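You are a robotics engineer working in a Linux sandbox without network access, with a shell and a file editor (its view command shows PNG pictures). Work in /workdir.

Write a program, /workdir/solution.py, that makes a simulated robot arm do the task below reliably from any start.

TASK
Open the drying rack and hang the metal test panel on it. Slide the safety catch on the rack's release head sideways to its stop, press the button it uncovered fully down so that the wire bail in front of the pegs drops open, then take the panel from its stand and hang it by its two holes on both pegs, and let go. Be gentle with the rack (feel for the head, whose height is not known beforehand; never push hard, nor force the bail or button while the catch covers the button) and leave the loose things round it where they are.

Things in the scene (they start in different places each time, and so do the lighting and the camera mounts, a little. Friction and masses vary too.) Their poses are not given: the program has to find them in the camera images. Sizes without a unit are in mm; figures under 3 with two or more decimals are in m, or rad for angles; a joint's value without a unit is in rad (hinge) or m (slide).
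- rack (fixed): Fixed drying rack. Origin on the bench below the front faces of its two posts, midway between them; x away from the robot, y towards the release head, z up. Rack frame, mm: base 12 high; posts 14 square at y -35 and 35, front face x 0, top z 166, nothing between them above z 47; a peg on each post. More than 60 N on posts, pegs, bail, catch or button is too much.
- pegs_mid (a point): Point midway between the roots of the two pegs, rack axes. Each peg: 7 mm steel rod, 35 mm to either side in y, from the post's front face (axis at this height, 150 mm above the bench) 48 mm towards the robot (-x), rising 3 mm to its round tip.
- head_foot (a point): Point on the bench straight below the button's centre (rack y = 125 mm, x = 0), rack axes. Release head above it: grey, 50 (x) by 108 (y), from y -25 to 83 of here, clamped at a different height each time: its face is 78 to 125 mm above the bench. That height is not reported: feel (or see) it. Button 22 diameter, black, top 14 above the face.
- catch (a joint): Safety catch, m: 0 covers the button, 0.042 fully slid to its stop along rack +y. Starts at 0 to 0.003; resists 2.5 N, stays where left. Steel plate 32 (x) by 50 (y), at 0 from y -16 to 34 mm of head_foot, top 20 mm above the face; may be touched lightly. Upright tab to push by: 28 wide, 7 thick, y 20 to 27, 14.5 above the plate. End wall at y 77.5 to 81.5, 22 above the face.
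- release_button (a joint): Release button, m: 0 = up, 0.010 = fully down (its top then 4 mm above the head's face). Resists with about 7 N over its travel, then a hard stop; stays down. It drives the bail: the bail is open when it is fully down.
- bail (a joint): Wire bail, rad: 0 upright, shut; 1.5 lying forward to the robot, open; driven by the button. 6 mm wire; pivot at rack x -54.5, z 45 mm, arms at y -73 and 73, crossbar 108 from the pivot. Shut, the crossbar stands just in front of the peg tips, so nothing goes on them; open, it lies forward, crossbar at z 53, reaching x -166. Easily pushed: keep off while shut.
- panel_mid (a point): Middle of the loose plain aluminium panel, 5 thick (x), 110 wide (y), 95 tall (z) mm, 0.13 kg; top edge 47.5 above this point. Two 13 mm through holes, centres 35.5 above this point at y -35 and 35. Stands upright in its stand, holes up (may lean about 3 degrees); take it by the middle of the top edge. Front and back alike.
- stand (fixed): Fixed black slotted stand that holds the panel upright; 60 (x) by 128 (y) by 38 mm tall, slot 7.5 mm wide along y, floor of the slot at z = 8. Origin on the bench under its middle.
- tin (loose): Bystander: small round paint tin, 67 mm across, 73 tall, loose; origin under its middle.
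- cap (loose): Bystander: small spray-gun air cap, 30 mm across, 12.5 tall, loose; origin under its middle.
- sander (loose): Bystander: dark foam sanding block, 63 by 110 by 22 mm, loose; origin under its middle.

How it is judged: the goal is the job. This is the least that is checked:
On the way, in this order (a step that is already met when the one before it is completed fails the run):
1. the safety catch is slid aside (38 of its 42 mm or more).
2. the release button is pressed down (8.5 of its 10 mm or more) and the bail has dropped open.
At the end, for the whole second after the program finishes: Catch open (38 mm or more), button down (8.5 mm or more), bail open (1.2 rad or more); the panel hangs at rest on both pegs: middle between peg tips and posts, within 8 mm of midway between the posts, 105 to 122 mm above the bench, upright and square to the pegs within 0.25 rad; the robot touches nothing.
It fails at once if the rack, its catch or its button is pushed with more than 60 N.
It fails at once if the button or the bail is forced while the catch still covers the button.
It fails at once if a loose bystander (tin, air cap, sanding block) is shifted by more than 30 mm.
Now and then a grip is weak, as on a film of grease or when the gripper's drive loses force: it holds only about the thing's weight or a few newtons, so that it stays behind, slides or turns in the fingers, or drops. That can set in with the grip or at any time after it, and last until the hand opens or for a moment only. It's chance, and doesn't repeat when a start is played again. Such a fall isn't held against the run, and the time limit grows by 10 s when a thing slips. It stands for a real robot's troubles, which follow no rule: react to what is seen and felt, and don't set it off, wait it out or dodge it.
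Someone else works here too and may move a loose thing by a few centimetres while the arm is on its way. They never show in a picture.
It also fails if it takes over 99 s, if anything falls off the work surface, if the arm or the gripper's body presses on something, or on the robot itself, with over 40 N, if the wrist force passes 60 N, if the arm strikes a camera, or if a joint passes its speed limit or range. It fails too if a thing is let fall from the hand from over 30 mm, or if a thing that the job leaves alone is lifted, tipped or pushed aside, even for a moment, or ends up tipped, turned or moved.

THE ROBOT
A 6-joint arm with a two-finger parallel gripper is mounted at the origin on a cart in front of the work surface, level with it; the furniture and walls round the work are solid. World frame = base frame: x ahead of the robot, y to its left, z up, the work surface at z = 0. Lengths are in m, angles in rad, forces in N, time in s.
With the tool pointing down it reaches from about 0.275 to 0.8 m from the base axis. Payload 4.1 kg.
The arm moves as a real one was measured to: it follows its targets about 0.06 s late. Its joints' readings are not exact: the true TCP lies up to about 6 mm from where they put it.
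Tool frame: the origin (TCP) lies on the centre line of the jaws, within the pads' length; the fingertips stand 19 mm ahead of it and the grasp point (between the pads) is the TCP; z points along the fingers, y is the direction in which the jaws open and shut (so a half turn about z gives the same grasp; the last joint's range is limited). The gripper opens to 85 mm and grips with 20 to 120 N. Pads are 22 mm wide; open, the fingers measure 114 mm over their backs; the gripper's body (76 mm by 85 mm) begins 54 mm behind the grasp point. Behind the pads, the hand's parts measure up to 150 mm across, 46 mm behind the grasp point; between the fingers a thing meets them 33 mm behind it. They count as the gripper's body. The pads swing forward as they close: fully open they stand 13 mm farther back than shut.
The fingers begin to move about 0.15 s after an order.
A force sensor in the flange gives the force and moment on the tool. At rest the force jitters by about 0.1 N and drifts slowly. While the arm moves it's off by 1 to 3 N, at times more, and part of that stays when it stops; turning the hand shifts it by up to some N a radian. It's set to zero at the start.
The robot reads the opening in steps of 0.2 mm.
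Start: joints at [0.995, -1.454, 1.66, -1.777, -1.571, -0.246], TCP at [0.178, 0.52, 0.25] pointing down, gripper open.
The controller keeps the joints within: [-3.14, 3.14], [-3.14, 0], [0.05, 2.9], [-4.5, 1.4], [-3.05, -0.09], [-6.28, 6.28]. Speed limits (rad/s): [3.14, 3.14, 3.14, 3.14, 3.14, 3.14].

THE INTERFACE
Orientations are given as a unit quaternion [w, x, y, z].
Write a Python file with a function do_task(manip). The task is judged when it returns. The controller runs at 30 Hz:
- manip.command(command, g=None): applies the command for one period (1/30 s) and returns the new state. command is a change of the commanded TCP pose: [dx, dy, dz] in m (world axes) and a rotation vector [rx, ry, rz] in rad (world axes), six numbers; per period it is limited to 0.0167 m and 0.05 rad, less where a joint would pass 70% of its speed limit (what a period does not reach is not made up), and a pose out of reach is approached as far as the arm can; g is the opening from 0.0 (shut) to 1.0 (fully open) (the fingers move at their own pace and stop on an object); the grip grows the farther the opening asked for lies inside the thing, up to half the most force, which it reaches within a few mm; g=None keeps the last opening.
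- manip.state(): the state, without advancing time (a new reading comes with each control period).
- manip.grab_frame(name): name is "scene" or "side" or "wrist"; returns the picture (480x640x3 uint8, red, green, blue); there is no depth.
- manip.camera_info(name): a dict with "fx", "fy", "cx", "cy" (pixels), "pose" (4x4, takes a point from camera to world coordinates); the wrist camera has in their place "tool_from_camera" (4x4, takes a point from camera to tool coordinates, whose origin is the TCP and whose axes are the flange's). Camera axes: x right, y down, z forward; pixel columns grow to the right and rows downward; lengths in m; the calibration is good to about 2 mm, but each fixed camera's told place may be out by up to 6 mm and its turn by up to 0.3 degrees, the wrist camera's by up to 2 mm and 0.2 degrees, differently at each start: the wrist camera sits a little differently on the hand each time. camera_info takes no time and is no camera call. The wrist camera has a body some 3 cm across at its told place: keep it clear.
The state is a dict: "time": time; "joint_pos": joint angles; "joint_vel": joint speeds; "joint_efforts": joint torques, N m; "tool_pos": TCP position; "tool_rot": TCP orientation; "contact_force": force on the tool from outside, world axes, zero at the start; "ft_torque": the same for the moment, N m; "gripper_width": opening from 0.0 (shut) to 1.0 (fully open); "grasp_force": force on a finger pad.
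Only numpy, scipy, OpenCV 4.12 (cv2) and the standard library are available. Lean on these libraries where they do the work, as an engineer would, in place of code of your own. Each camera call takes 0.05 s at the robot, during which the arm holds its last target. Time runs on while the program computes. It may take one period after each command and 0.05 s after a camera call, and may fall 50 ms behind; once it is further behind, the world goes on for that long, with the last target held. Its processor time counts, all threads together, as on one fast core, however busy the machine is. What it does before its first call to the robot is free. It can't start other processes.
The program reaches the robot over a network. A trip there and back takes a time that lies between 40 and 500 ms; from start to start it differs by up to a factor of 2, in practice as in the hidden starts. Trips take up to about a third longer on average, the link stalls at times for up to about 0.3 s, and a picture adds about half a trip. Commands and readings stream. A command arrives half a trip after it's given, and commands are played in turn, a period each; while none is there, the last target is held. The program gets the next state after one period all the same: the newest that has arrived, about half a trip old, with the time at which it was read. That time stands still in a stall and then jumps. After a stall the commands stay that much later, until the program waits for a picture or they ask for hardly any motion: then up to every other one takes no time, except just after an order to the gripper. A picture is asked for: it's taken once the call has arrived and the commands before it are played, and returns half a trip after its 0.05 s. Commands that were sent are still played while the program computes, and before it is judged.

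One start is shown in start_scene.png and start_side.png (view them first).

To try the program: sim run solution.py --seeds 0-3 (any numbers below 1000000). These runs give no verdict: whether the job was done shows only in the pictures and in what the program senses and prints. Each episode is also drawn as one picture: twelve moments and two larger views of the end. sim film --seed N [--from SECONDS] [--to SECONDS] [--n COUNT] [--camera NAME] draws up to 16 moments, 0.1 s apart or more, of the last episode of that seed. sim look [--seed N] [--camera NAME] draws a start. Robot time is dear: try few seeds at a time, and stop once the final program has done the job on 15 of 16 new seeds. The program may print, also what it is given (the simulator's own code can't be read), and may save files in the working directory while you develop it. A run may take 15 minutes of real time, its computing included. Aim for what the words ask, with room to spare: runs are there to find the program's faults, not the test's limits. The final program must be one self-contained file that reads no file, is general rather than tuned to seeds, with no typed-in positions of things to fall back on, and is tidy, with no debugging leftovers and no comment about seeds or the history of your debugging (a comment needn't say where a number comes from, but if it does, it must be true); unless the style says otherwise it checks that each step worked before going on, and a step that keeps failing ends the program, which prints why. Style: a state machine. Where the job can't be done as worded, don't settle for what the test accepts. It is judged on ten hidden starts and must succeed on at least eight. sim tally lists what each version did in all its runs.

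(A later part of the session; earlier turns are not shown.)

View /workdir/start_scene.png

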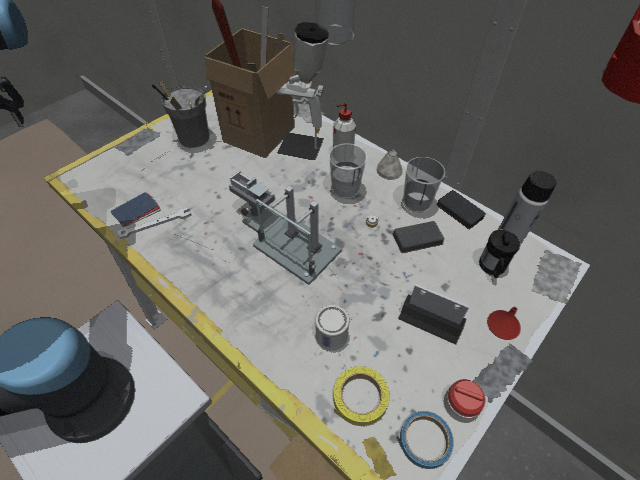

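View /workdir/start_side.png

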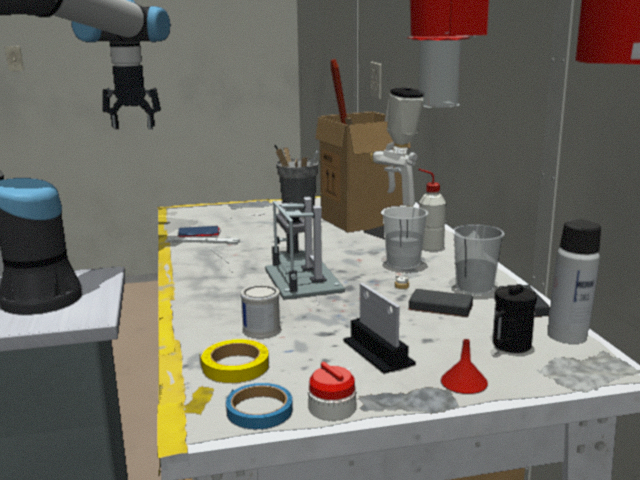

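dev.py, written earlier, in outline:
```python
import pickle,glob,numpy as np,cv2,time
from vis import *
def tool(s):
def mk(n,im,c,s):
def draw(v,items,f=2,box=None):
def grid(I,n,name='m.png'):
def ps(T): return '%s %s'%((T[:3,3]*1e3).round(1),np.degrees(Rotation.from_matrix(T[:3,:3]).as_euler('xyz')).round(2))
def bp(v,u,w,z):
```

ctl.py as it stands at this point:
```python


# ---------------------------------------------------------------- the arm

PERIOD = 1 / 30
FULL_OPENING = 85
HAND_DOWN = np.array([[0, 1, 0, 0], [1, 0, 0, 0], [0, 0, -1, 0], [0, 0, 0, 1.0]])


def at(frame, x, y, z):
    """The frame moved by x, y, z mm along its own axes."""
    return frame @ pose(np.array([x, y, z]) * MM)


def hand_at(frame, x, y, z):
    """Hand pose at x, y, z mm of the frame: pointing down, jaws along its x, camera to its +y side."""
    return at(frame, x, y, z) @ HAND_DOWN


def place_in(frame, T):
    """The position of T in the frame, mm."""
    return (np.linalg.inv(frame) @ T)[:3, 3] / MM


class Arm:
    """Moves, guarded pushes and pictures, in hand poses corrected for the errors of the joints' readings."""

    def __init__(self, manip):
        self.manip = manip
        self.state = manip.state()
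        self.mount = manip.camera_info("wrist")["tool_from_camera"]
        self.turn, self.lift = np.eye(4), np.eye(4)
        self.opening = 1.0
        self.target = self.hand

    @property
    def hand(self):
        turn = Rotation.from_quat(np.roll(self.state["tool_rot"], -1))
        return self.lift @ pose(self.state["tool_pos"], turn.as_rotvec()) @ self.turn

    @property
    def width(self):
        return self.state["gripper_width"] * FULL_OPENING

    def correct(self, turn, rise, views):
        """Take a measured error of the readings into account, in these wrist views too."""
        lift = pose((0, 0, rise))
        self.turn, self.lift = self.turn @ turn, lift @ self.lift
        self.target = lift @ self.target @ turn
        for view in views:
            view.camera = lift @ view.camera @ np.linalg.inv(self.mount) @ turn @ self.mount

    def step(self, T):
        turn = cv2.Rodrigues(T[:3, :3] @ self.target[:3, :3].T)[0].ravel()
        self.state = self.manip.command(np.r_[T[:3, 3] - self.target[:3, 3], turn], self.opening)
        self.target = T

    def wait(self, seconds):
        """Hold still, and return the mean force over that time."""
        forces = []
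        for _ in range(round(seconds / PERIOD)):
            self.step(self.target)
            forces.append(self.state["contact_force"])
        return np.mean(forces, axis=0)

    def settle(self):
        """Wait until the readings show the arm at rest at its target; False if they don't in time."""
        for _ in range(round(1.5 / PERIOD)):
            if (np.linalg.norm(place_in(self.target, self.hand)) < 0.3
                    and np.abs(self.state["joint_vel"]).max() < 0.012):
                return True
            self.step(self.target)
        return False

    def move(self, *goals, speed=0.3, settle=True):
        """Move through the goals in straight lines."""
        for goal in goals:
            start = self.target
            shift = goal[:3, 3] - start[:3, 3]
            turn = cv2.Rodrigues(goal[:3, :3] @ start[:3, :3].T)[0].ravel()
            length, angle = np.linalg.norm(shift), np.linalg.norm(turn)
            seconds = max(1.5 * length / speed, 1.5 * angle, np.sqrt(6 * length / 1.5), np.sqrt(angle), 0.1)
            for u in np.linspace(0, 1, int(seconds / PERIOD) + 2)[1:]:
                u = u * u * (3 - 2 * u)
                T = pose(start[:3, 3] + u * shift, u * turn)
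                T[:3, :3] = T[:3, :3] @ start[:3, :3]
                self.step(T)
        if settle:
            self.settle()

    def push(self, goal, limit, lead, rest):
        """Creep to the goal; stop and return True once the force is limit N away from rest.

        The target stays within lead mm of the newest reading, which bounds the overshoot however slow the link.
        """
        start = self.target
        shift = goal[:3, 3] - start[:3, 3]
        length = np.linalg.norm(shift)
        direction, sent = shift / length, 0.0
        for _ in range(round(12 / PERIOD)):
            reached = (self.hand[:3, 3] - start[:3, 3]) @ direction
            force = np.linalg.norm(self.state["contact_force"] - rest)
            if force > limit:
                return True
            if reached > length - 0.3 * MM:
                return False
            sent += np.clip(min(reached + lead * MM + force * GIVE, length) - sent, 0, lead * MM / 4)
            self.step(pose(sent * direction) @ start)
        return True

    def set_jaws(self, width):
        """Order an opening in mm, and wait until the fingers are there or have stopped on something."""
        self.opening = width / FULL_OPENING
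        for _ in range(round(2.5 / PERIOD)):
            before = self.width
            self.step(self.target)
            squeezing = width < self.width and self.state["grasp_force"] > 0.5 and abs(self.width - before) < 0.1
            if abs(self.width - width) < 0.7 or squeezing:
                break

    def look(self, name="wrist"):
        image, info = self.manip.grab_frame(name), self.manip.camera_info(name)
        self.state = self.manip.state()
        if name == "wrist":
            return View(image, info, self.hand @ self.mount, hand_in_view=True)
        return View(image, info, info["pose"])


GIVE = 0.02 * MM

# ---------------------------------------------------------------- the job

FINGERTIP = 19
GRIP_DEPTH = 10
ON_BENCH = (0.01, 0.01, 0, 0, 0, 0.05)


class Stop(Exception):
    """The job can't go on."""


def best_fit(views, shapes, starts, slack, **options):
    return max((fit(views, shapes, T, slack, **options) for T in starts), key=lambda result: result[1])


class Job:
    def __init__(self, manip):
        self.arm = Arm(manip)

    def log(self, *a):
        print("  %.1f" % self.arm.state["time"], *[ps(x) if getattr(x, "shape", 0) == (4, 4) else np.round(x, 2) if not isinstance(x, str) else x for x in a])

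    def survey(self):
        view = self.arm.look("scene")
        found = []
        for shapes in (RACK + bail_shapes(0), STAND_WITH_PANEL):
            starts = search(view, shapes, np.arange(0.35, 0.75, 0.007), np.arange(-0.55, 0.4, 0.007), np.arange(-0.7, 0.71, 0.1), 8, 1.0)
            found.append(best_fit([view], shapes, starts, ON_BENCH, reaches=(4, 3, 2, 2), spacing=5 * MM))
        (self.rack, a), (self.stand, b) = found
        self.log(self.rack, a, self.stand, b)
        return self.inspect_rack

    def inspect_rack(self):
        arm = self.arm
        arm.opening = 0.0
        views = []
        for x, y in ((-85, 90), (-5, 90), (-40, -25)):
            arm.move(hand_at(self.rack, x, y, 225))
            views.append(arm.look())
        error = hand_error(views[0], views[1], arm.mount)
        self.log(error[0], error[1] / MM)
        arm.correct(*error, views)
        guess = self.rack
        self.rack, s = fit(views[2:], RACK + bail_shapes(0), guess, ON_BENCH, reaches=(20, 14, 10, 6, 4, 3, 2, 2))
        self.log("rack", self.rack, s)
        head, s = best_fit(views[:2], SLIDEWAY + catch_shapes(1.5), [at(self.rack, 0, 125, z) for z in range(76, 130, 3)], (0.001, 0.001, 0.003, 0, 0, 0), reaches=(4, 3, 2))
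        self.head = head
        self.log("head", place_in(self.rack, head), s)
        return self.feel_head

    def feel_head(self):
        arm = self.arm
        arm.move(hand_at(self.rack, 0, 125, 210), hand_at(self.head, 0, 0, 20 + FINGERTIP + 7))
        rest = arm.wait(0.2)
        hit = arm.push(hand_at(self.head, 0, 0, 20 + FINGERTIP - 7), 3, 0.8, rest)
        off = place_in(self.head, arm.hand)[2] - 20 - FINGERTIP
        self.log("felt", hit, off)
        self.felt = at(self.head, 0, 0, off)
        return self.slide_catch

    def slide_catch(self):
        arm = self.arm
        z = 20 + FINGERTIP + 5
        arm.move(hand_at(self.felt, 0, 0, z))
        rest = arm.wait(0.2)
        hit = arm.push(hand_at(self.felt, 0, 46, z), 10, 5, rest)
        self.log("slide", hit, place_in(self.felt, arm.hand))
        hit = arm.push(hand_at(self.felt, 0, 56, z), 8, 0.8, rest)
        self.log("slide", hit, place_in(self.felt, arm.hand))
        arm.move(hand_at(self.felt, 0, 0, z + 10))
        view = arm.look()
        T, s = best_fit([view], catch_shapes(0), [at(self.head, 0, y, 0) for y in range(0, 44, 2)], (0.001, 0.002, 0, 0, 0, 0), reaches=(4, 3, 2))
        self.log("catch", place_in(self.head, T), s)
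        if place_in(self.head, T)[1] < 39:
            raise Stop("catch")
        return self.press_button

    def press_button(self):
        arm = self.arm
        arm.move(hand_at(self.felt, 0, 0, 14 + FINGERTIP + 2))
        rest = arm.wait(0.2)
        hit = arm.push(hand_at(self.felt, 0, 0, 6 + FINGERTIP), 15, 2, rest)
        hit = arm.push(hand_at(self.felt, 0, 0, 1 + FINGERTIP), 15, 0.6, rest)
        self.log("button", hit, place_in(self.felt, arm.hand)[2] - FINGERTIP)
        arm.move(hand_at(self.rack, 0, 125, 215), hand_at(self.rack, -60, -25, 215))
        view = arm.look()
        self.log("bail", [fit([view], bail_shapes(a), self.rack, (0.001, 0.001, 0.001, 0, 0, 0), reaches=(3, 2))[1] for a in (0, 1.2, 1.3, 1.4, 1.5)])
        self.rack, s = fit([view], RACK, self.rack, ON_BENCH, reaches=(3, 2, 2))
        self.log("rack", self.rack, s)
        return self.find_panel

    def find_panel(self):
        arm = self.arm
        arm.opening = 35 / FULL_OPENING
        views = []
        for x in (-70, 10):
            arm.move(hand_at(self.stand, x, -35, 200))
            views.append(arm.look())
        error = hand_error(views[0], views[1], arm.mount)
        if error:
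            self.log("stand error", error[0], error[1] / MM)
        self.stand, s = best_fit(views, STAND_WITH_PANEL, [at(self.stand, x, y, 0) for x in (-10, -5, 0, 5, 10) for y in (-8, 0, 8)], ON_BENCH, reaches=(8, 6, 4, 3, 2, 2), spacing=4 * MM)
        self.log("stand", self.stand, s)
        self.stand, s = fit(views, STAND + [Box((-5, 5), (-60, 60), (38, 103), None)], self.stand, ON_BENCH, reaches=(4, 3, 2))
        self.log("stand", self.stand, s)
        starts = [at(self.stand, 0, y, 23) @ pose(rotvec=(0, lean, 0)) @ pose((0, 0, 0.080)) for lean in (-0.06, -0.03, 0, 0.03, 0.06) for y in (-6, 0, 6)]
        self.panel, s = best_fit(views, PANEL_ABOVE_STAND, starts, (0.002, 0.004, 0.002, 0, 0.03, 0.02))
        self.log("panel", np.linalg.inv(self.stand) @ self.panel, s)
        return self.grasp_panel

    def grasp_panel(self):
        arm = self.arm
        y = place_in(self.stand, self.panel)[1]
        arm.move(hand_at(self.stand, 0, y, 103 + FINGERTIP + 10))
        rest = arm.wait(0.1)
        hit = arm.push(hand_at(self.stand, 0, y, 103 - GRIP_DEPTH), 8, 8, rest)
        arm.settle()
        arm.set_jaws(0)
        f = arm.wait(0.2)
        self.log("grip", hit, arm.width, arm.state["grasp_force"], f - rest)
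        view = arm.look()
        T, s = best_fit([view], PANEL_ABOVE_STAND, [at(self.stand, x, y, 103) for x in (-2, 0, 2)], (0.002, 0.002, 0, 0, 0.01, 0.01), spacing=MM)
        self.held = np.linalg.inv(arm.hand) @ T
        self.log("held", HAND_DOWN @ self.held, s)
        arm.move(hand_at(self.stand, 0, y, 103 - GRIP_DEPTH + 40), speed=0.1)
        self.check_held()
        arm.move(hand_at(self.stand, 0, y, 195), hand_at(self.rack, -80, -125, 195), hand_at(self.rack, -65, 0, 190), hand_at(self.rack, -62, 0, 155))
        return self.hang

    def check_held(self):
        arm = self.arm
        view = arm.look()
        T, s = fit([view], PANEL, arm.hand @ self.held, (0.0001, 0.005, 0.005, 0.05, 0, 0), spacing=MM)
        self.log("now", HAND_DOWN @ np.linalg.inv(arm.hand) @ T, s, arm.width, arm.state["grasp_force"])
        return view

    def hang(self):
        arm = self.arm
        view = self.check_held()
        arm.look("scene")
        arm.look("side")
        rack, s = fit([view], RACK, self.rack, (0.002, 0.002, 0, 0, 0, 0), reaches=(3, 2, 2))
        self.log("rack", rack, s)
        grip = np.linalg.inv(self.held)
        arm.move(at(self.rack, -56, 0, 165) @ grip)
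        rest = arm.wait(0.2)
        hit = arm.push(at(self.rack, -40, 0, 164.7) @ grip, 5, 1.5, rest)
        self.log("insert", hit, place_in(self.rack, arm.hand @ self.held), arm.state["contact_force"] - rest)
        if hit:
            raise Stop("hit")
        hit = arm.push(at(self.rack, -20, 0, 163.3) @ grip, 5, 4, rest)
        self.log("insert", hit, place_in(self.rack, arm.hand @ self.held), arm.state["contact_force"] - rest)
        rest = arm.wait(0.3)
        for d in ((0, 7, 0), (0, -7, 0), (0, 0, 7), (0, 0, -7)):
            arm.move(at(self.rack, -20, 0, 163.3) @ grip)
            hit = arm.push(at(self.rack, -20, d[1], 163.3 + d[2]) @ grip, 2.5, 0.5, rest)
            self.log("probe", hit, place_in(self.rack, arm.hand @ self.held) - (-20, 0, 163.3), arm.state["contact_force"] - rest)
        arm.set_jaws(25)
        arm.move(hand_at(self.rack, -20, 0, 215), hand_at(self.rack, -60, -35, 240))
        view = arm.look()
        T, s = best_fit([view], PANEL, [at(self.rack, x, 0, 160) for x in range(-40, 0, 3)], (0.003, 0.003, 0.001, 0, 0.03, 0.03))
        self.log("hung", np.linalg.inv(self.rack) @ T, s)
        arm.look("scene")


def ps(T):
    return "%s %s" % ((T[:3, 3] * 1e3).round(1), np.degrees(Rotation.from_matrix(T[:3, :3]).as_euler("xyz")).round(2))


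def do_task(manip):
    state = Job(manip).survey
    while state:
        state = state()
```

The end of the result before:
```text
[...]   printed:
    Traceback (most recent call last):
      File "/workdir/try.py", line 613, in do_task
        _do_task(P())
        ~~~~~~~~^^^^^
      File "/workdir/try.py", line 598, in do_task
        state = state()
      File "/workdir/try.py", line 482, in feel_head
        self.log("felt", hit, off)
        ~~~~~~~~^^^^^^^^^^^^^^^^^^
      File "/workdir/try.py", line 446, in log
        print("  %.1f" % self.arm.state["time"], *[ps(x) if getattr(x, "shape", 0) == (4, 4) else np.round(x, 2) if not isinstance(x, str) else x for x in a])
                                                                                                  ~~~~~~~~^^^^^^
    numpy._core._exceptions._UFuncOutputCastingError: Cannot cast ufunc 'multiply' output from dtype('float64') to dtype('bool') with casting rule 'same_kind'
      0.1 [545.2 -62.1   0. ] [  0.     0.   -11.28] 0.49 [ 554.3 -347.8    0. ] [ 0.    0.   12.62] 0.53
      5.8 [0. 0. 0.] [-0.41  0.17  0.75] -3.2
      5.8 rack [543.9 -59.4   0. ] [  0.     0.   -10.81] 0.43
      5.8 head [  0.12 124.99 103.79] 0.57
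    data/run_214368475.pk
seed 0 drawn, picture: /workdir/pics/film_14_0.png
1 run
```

```bash
cd /workdir; sed -i 's/np.round(x, 2) if not/np.round(np.array(x, float), 2) if not/' ctl.py; cat vis.py ctl.py rec.py > try.py; sim run try.py --seeds 0
```

```text
seed 0: ran (43.62 s, 1.28 s of it while the program computed)
  peaks (forces smoothed over 0.04 s; joint_speed as a share of its limit): {'wrist_N': 15.76, 'joint_speed': 0.25}
  printed:
      0.1 [545.2 -62.1   0. ] [  0.     0.   -11.28] 0.49 [ 554.3 -347.8    0. ] [ 0.    0.   12.62] 0.53
      5.7 [0. 0. 0.] [-0.39  0.21  0.77] -3.38
      5.7 rack [543.9 -59.4   0. ] [  0.     0.   -10.82] 0.43
      5.7 head [  0.19 124.99 103.66] 0.57
      9.2 felt 1.0 0.43
      11.3 slide 0.0 [-0.05 45.84 43.98]
      13.0 slide 1.0 [ 0.01 51.61 43.95]
      13.8 catch [-0.21 41.3   0.  ] 0.8
      17.7 button 1.0 3.86
      19.5 bail [0.19 0.14 0.16 0.22 0.37]
      19.5 rack [544.  -59.5   0. ] [  0.     0.   -10.82] 0.39
      22.4 stand error [0. 0. 0.] [ 0.03 -0.29 -0.06] -0.6
      22.4 stand [ 559.8 -342.3    0. ] [ 0.    0.   12.84] 0.45
      22.4 stand [ 560.3 -343.2    0. ] [ 0.    0.   12.89] 0.43
      22.4 panel [ -0.3   1.1 103.3] [ 0.   -1.49  0.14] 0.59
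      25.3 grip 0.0 3.89 60.62 [0.34 0.64 0.77]
      25.5 held [-0.1 -0.2  9.9] [ 0.01 -1.47  0.24] 0.59
      26.4 now [-0.  -0.5 10. ] [ 0.86 -1.47  0.24] 0.58 3.89 60.32
      29.7 now [-0.1 -0.7  9.5] [ 0.74 -1.47  0.24] 0.52 3.89 60.25
      30.0 rack [544.1 -60.2   0. ] [  0.     0.   -10.82] 0.29
      32.8 insert 0.0 [-40.16   0.02 164.57] [-0.29 -0.14  0.47]
      33.8 insert 0.0 [-20.28   0.03 163.19] [ 0.26 -0.05 -0.16]
      35.5 probe 1.0 [-0.1   3.33 -0.15] [-0.58 -3.07 -0.5 ]
      37.1 probe 1.0 [-0.09 -3.16 -0.13] [ 0.85  2.63 -0.12]
      39.0 probe 1.0 [-0.12  0.02  2.99] [ 1.26  0.01 -2.28]
      40.3 probe 1.0 [-0.06  0.02 -3.31] [-1.04  0.23  3.1 ]
      42.1 hung [-20.7  -0.4 159.7] [-0.    1.52 -0.31] 0.65
    data/run_214402791.pk
seed 0 drawn, picture: /workdir/pics/film_15_0.png
1 run
```

View /workdir/pics/film_15_0.png

```bash
cd /workdir; cat > t6.py <<'E'
from dev import *
import sys
np.set_printoptions(suppress=True,linewidth=200)
S,L=pickle.load(open('data/run_214402791.pk','rb'))
grid([s[1][...,::-1] for s in S[4:]],3)
cmd=S[0][3]['tool_pos']+np.cumsum([l[0][:3] for l in L],0)
for a,b in((8.9,9.5),(12.7,13.2),(15.0,17.9)):
  for c,(_,g,s) in list(zip(cmd,L))[::1 if b-a<1 else 2]:
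    if a<s['time']<b: print(round(s['time'],2),(s['tool_pos']*1e3).round(2),((c-s['tool_pos'])*1e3).round(2),s['contact_force'].round(1))
  print()
for c,(_,g,s) in list(zip(cmd,L))[::3]:
    if 24.5<s['time']<30: print(round(s['time'],2),(s['tool_pos']*1e3).round(1),s['contact_force'].round(1),round(s['gripper_width']*85,1),round(s['grasp_force'],1))
E
python3 t6.py
```

View /workdir/m.png

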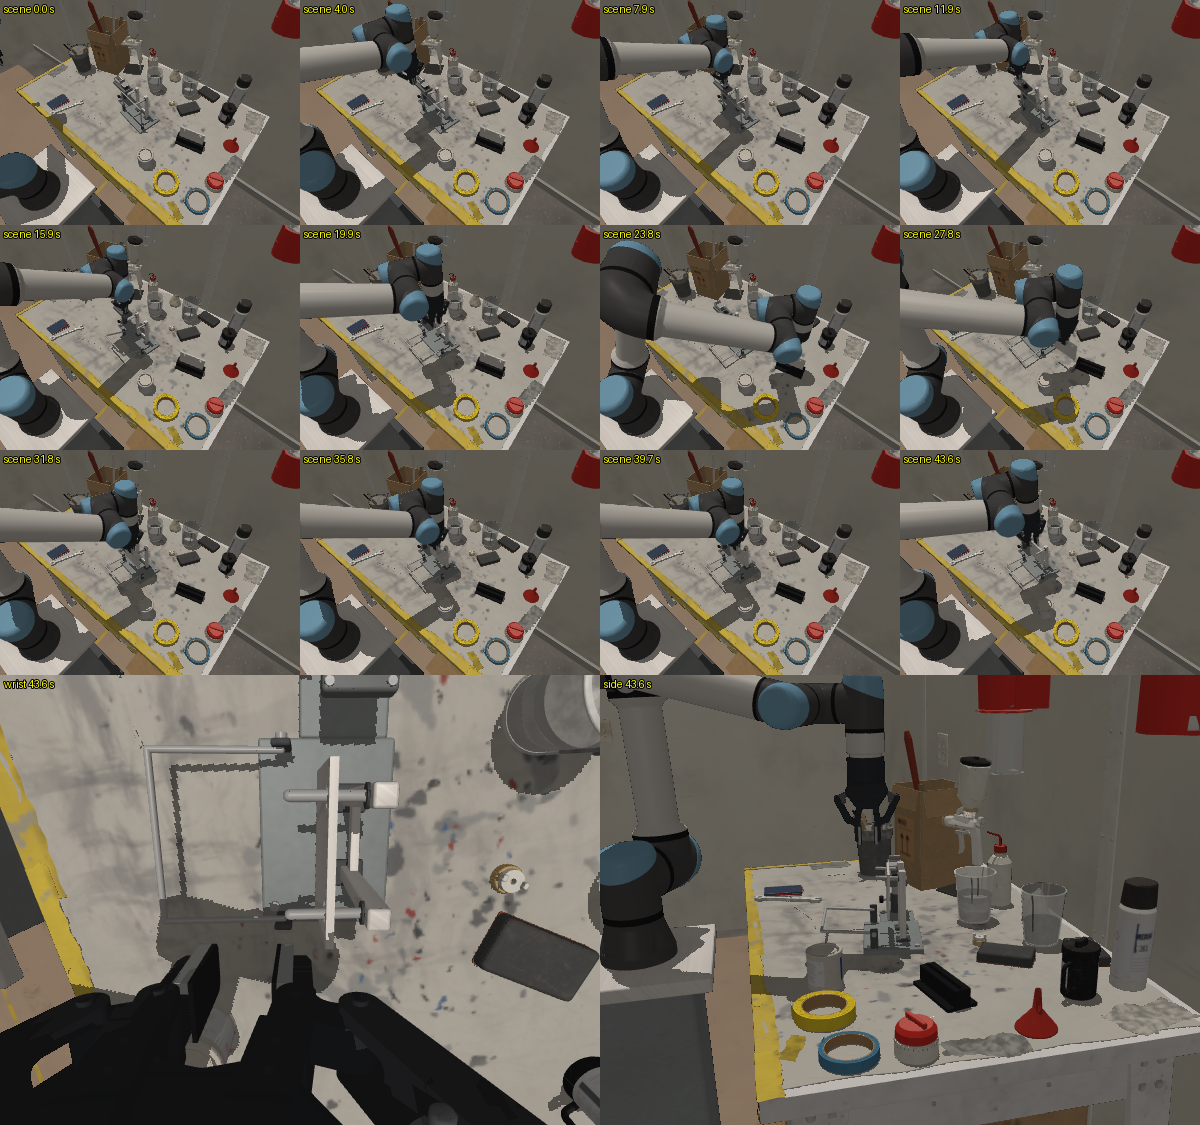

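```text
8.93 [567.53  63.4  147.68] [-0.01 -0.   -0.62] [-1.2  0.2  0.4]
8.96 [567.53  63.37 147.48] [-0.01  0.02 -0.6 ] [-1.1  0.   0.2]
8.99 [567.52  63.4  147.3 ] [ 0.   -0.   -0.62] [-1.2  0.1  0.4]
9.03 [567.52  63.38 147.15] [-0.    0.02 -0.65] [-1.3  0.   0.3]
9.06 [567.53  63.38 146.99] [-0.01  0.02 -0.64] [-1.5  0.1  0.1]
9.09 [567.51  63.4  146.78] [ 0.01 -0.   -0.59] [-1.6  0.   0.3]
9.12 [567.53  63.39 146.62] [-0.01  0.01 -0.63] [-1.3  0.2  0.4]
9.16 [567.53  63.39 146.47] [-0.01  0.   -0.64] [-1.9  0.2  3.3]
9.19 [567.59  63.38 146.44] [-0.07  0.02 -0.03] [-3.5 -0.   5.5]
9.22 [567.59  63.38 146.38] [-0.07  0.01  1.44] [-4.7  0.   7.8]
9.26 [567.63  63.38 146.38] [-0.11  0.02  3.12] [-5.5  0.2  9.2]
9.29 [567.54  63.4  146.54] [-0.02 -0.01  4.35] [-1.9  0.   0.8]
9.32 [567.44  63.4  147.1 ] [ 0.08 -0.    4.38] [-1.   0.3 -0.8]
9.36 [567.4  63.4 148.3] [ 0.12 -0.    3.18] [-0.9  0.6 -0.6]
9.39 [567.47  63.39 149.76] [0.06 0.01 1.73] [-1.7  0.2  0.3]
9.43 [567.58  63.4  150.94] [-0.06 -0.01  0.54] [-1.3  0.2  0.8]
9.46 [567.66  63.39 151.53] [-0.13  0.01 -0.05] [-1.3  0.1  0.3]
9.49 [567.63  63.38 151.62] [-0.11  0.02 -0.14] [-1.3  0.  -0.3]

12.72 [577.07 113.49 151.47] [0.16 0.71 0.01] [-2.7 -2.   0.8]
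12.76 [577.1  113.62 151.49] [ 0.16  0.72 -0.01] [-2.7 -2.1  0.9]
12.79 [577.12 113.71 151.46] [0.16 0.76 0.02] [-2.6 -1.8  0.7]
12.82 [577.14 113.86 151.44] [0.16 0.7  0.04] [-2.7 -3.1  0.5]
12.85 [577.15 113.9  151.44] [0.18 0.83 0.04] [-3.1 -3.8  0.8]
12.89 [577.15 113.96 151.45] [0.19 0.82 0.04] [-3.5 -4.9  0.9]
12.93 [577.17 113.97 151.44] [0.18 0.9  0.05] [-3.7 -5.6  0.9]
12.96 [577.2  114.03 151.45] [0.15 0.86 0.04] [-3.8 -6.4  1.2]
12.99 [577.18 114.08 151.42] [0.19 0.9  0.07] [-4.1 -7.   1.4]
13.03 [577.22 114.07 151.42] [0.16 0.96 0.06] [-4.3 -7.6  1.1]
13.06 [577.21 114.1  151.41] [0.03 0.17 0.21] [-4.3 -7.6  1.1]
13.09 [577.24 114.13 151.44] [-0.4  -1.96  0.6 ] [-4.5 -7.8  1.2]
13.12 [577.23 114.06 151.4 ] [-1.   -5.12  1.27] [-4.4 -7.7  1.4]
13.16 [577.18 113.81 151.48] [-1.75 -9.02  1.98] [-2.7 -3.3  0.3]
13.19 [576.99 113.   151.75] [ -2.48 -13.02   2.65] [-0.7  2.1 -0.2]

15.03 [567.59  63.38 137.73] [-0.07  0.01 -1.73] [-4.7  0.2  6.4]
15.09 [567.57  63.41 136.93] [-0.05 -0.02 -1.74] [-4.5  0.4  6.5]
15.16 [567.59  63.39 136.26] [-0.07  0.   -1.78] [-4.8  0.3  6.3]
15.22 [567.57  63.4  135.46] [-0.05 -0.01 -1.73] [-4.2  0.3  6.4]
15.29 [567.56  63.41 134.72] [-0.04 -0.02 -1.74] [-4.1  0.5  6. ]
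15.36 [567.59  63.39 133.97] [-0.07  0.   -1.48] [-3.9 -0.   5.7]
15.43 [567.59  63.39 133.19] [-0.07  0.   -0.71] [-3.5  0.2  5.7]
15.49 [567.59  63.41 132.82] [-0.07 -0.02 -0.34] [-3.6  0.2  5.2]
15.56 [567.59  63.38 132.8 ] [-0.07  0.01 -0.32] [-3.9 -0.   5.3]
15.62 [567.58  63.39 132.8 ] [-0.06  0.   -0.32] [-3.6  0.4  5. ]
15.69 [567.58  63.39 132.78] [-0.06  0.   -0.3 ] [-3.9  0.1  5. ]
15.76 [567.58  63.41 132.78] [-0.06 -0.01 -0.3 ] [-3.5  0.2  5.2]
15.82 [567.59  63.38 132.79] [-0.07  0.02 -0.31] [-3.8  0.1  4.9]
15.89 [567.57  63.4  132.78] [-0.05 -0.   -0.3 ] [-3.6  0.1  5.1]
15.96 [567.57  63.36 132.77] [-0.05  0.03 -0.29] [-3.8  0.1  5. ]
16.02 [567.6  63.4 132.8] [-0.08 -0.   -0.32] [-3.6  0.   5.1]
16.09 [567.56  63.41 132.76] [-0.04 -0.01 -0.28] [-3.8  0.1  5.2]
16.16 [567.56  63.4  132.77] [-0.04 -0.01 -0.59] [-3.7  0.3  5. ]
16.23 [567.6   63.41 132.74] [-0.08 -0.01 -0.66] [-4.1  0.2  5.7]
16.29 [567.59  63.4  132.5 ] [-0.07  0.   -0.54] [-4.   0.1  5.5]
16.36 [567.59  63.39 132.39] [-0.07  0.   -0.65] [-3.9  0.3  5.7]
16.4 [567.6   63.39 132.32] [-0.08  0.   -0.71] [-4.4  0.1  5.7]
16.49 [567.58  63.39 132.05] [-0.06  0.   -0.45] [-3.7  0.2  5.5]
16.56 [567.58  63.4  131.98] [-0.06 -0.   -0.67] [-4.   0.2  5.6]
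16.62 [567.6   63.38 131.94] [-0.08  0.02 -0.68] [-3.9  0.3  5.7]
16.69 [567.62  63.38 131.77] [-0.09  0.02 -0.65] [-4.1  0.6  5.3]
16.76 [567.58  63.41 131.59] [-0.06 -0.02 -0.61] [-3.8  0.5  5.4]
16.82 [567.58  63.38 131.51] [-0.06  0.02 -0.63] [-3.8  0.4  5.5]
16.89 [567.59  63.38 131.34] [-0.07  0.01 -0.61] [-3.6  0.2  5.4]
16.96 [567.61  63.38 131.24] [-0.09  0.02 -0.66] [-3.8  0.2  5.4]
17.02 [567.6   63.41 131.13] [-0.08 -0.01 -0.68] [-3.7  0.3  5.5]
17.09 [567.61  63.37 130.94] [-0.09  0.02 -0.61] [-3.6  0.2  5.7]
17.16 [567.6   63.39 130.84] [-0.08  0.01 -0.63] [-3.8  0.3  5.6]
17.23 [567.6   63.39 130.72] [-0.08  0.01 -0.65] [-3.7  0.1  5.6]
17.29 [567.58  63.4  130.54] [-0.06 -0.01 -0.63] [-3.7 -0.1  5.5]
17.36 [567.59  63.41 130.42] [-0.07 -0.01 -0.62] [-4.   0.   6.2]
17.43 [567.61  63.39 130.39] [-0.09  0.01 -0.73] [-5.3  0.2  8.9]
17.49 [567.64  63.37 130.38] [-0.12  0.02 -0.78] [-6.2  0.1 10.6]
17.56 [567.65  63.38 130.35] [-0.13  0.02 -0.85] [-7.2  0.  12. ]
17.62 [567.63  63.39 130.32] [-0.11  0.   -0.83] [-7.4  0.1 12.5]
17.69 [567.67  63.36 130.32] [-0.15  0.04 -0.87] [-8.   0.2 13.7]
17.76 [567.66  63.41 130.33] [-0.15 -0.01  2.18] [-8.2  0.2 14. ]
17.82 [567.63  63.41 130.38] [-0.13 -0.   10.3 ] [-6.8  0.  10.6]
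17.89 [567.34  63.41 131.85] [ 0.14 -0.   20.66] [-0.8  0.9 -2.1]

24.52 [ 560.  -342.1   98.5] [-4.  -0.6  0.3] 35.0 0.0
24.62 [ 559.9 -342.    96.1] [-3.5  0.   0.1] 35.0 0.0
24.73 [ 560.  -342.1   96.3] [-4.3  0.2  0.2] 35.0 0.0
24.82 [ 560.  -342.1   96.4] [-3.9  0.2  0.1] 35.0 0.0
24.93 [ 560.  -342.1   96.4] [-4.   0.2  0.1] 25.5 0.0
25.02 [ 560.  -342.1   96.4] [-3.9  0.1  0.1] 10.5 0.0
25.12 [ 560.1 -342.1   96.5] [-3.5 -0.1  0.9] 3.9 60.6
25.23 [ 560.1 -342.1   96.5] [-3.4  0.1  0.7] 3.9 60.6
25.32 [ 560.1 -342.1   96.5] [-3.5  0.2  0.8] 3.9 60.6
25.58 [ 560.1 -342.1   96.5] [-3.1 -0.   0.2] 3.9 60.6
25.68 [ 559.9 -342.    97.8] [-4.4  0.  -2.4] 3.9 60.3
25.78 [ 559.9 -341.9  103.7] [-3.8  0.2 -2.2] 3.9 60.3
25.88 [ 559.9 -342.   112.4] [-3.7 -0.2 -2. ] 3.9 60.3
25.98 [ 560.  -342.1  121.8] [-4.2  0.1 -1.3] 3.9 60.3
26.08 [ 560.  -342.1  130.1] [-4.2 -0.5 -0.9] 3.9 60.3
26.18 [ 560.1 -342.2  135.4] [-4.  -0.4 -1.5] 3.9 60.3
26.45 [ 560.  -342.1  136.2] [-4.  -0.4 -2.2] 3.9 60.3
26.55 [ 559.9 -342.   136.5] [-3.8 -0.6 -3.5] 3.9 60.3
26.65 [ 559.7 -341.9  143.7] [-3.8  0.3 -3.1] 3.9 60.3
26.75 [ 559.9 -342.   159.6] [-3.9 -1.1 -2.7] 3.9 60.3
26.85 [ 560.  -342.1  178.1] [-5.5 -0.2 -1.8] 3.9 60.3
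26.92 [ 560.1 -342.1  188.8] [-3.8  0.2 -1.4] 3.9 60.3
26.92 [ 560.1 -342.1  188.8] [-3.8  0.2 -1.4] 3.9 60.3
27.15 [ 560.  -342.1  198.4] [-3.4 -0.3 -2.1] 3.9 60.3
27.25 [ 559.5 -341.5  198.1] [-2.9 -1.4 -2.5] 3.9 60.3
27.35 [ 555.2 -335.1  198. ] [-3.  -1.  -2.3] 3.9 60.3
27.45 [ 546.  -321.6  198. ] [-2.7 -0.9 -1.1] 3.9 60.3
27.55 [ 533.3 -302.8  198.1] [-2.4 -0.1 -2.8] 3.9 60.3
27.65 [ 518.2 -280.3  198.1] [-3.1 -0.7 -1. ] 3.9 60.3
27.75 [ 501.9 -256.1  198.2] [-2.7 -0.2 -0.7] 3.9 60.3
27.85 [ 485.5 -231.8  198.3] [-3.3 -0.3 -1.4] 3.9 60.3
27.95 [ 470.2 -209.   198.3] [-2.  -0.5 -1.4] 3.9 60.3
28.05 [ 457.1 -189.7  198.3] [-1.6  0.8 -0.9] 3.9 60.3
28.15 [ 447.5 -175.4  198.3] [-0.9  1.1 -3. ] 3.9 60.3
28.25 [ 442.5 -168.   198.4] [-1.9  1.  -2.1] 3.9 60.3
28.35 [ 442.7 -164.5  198.3] [-1.6 -1.1 -1.9] 3.9 60.3
28.45 [ 446.7 -152.4  197.7] [-2.4 -1.3 -1.9] 3.9 60.3
28.54 [ 452.4 -134.4  196.9] [-1.7 -1.1 -1.9] 3.9 60.3
28.65 [ 460.6 -108.8  195.8] [-0.6  0.  -1.4] 3.9 60.3
28.75 [468.2 -84.8 194.8] [-2.1 -0.1 -1. ] 3.9 60.3
28.85 [474.7 -64.2 194. ] [-1.   0.1 -1.9] 3.9 60.3
28.95 [478.9 -50.7 193.5] [-0.7  1.9 -1.6] 3.9 60.2
29.05 [480.3 -47.1 192.5] [-1.2  0.6 -0.4] 3.9 60.3
29.15 [481.  -47.4 185. ] [-0.6 -0.3 -0.7] 3.9 60.3
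29.25 [481.9 -47.6 172.3] [-1.5  0.  -1.7] 3.9 60.2
29.35 [482.6 -47.8 161.4] [-1.2  0.5 -1.7] 3.9 60.2
29.45 [482.8 -47.8 158. ] [-1.2  0.4 -2.1] 3.9 60.2
```

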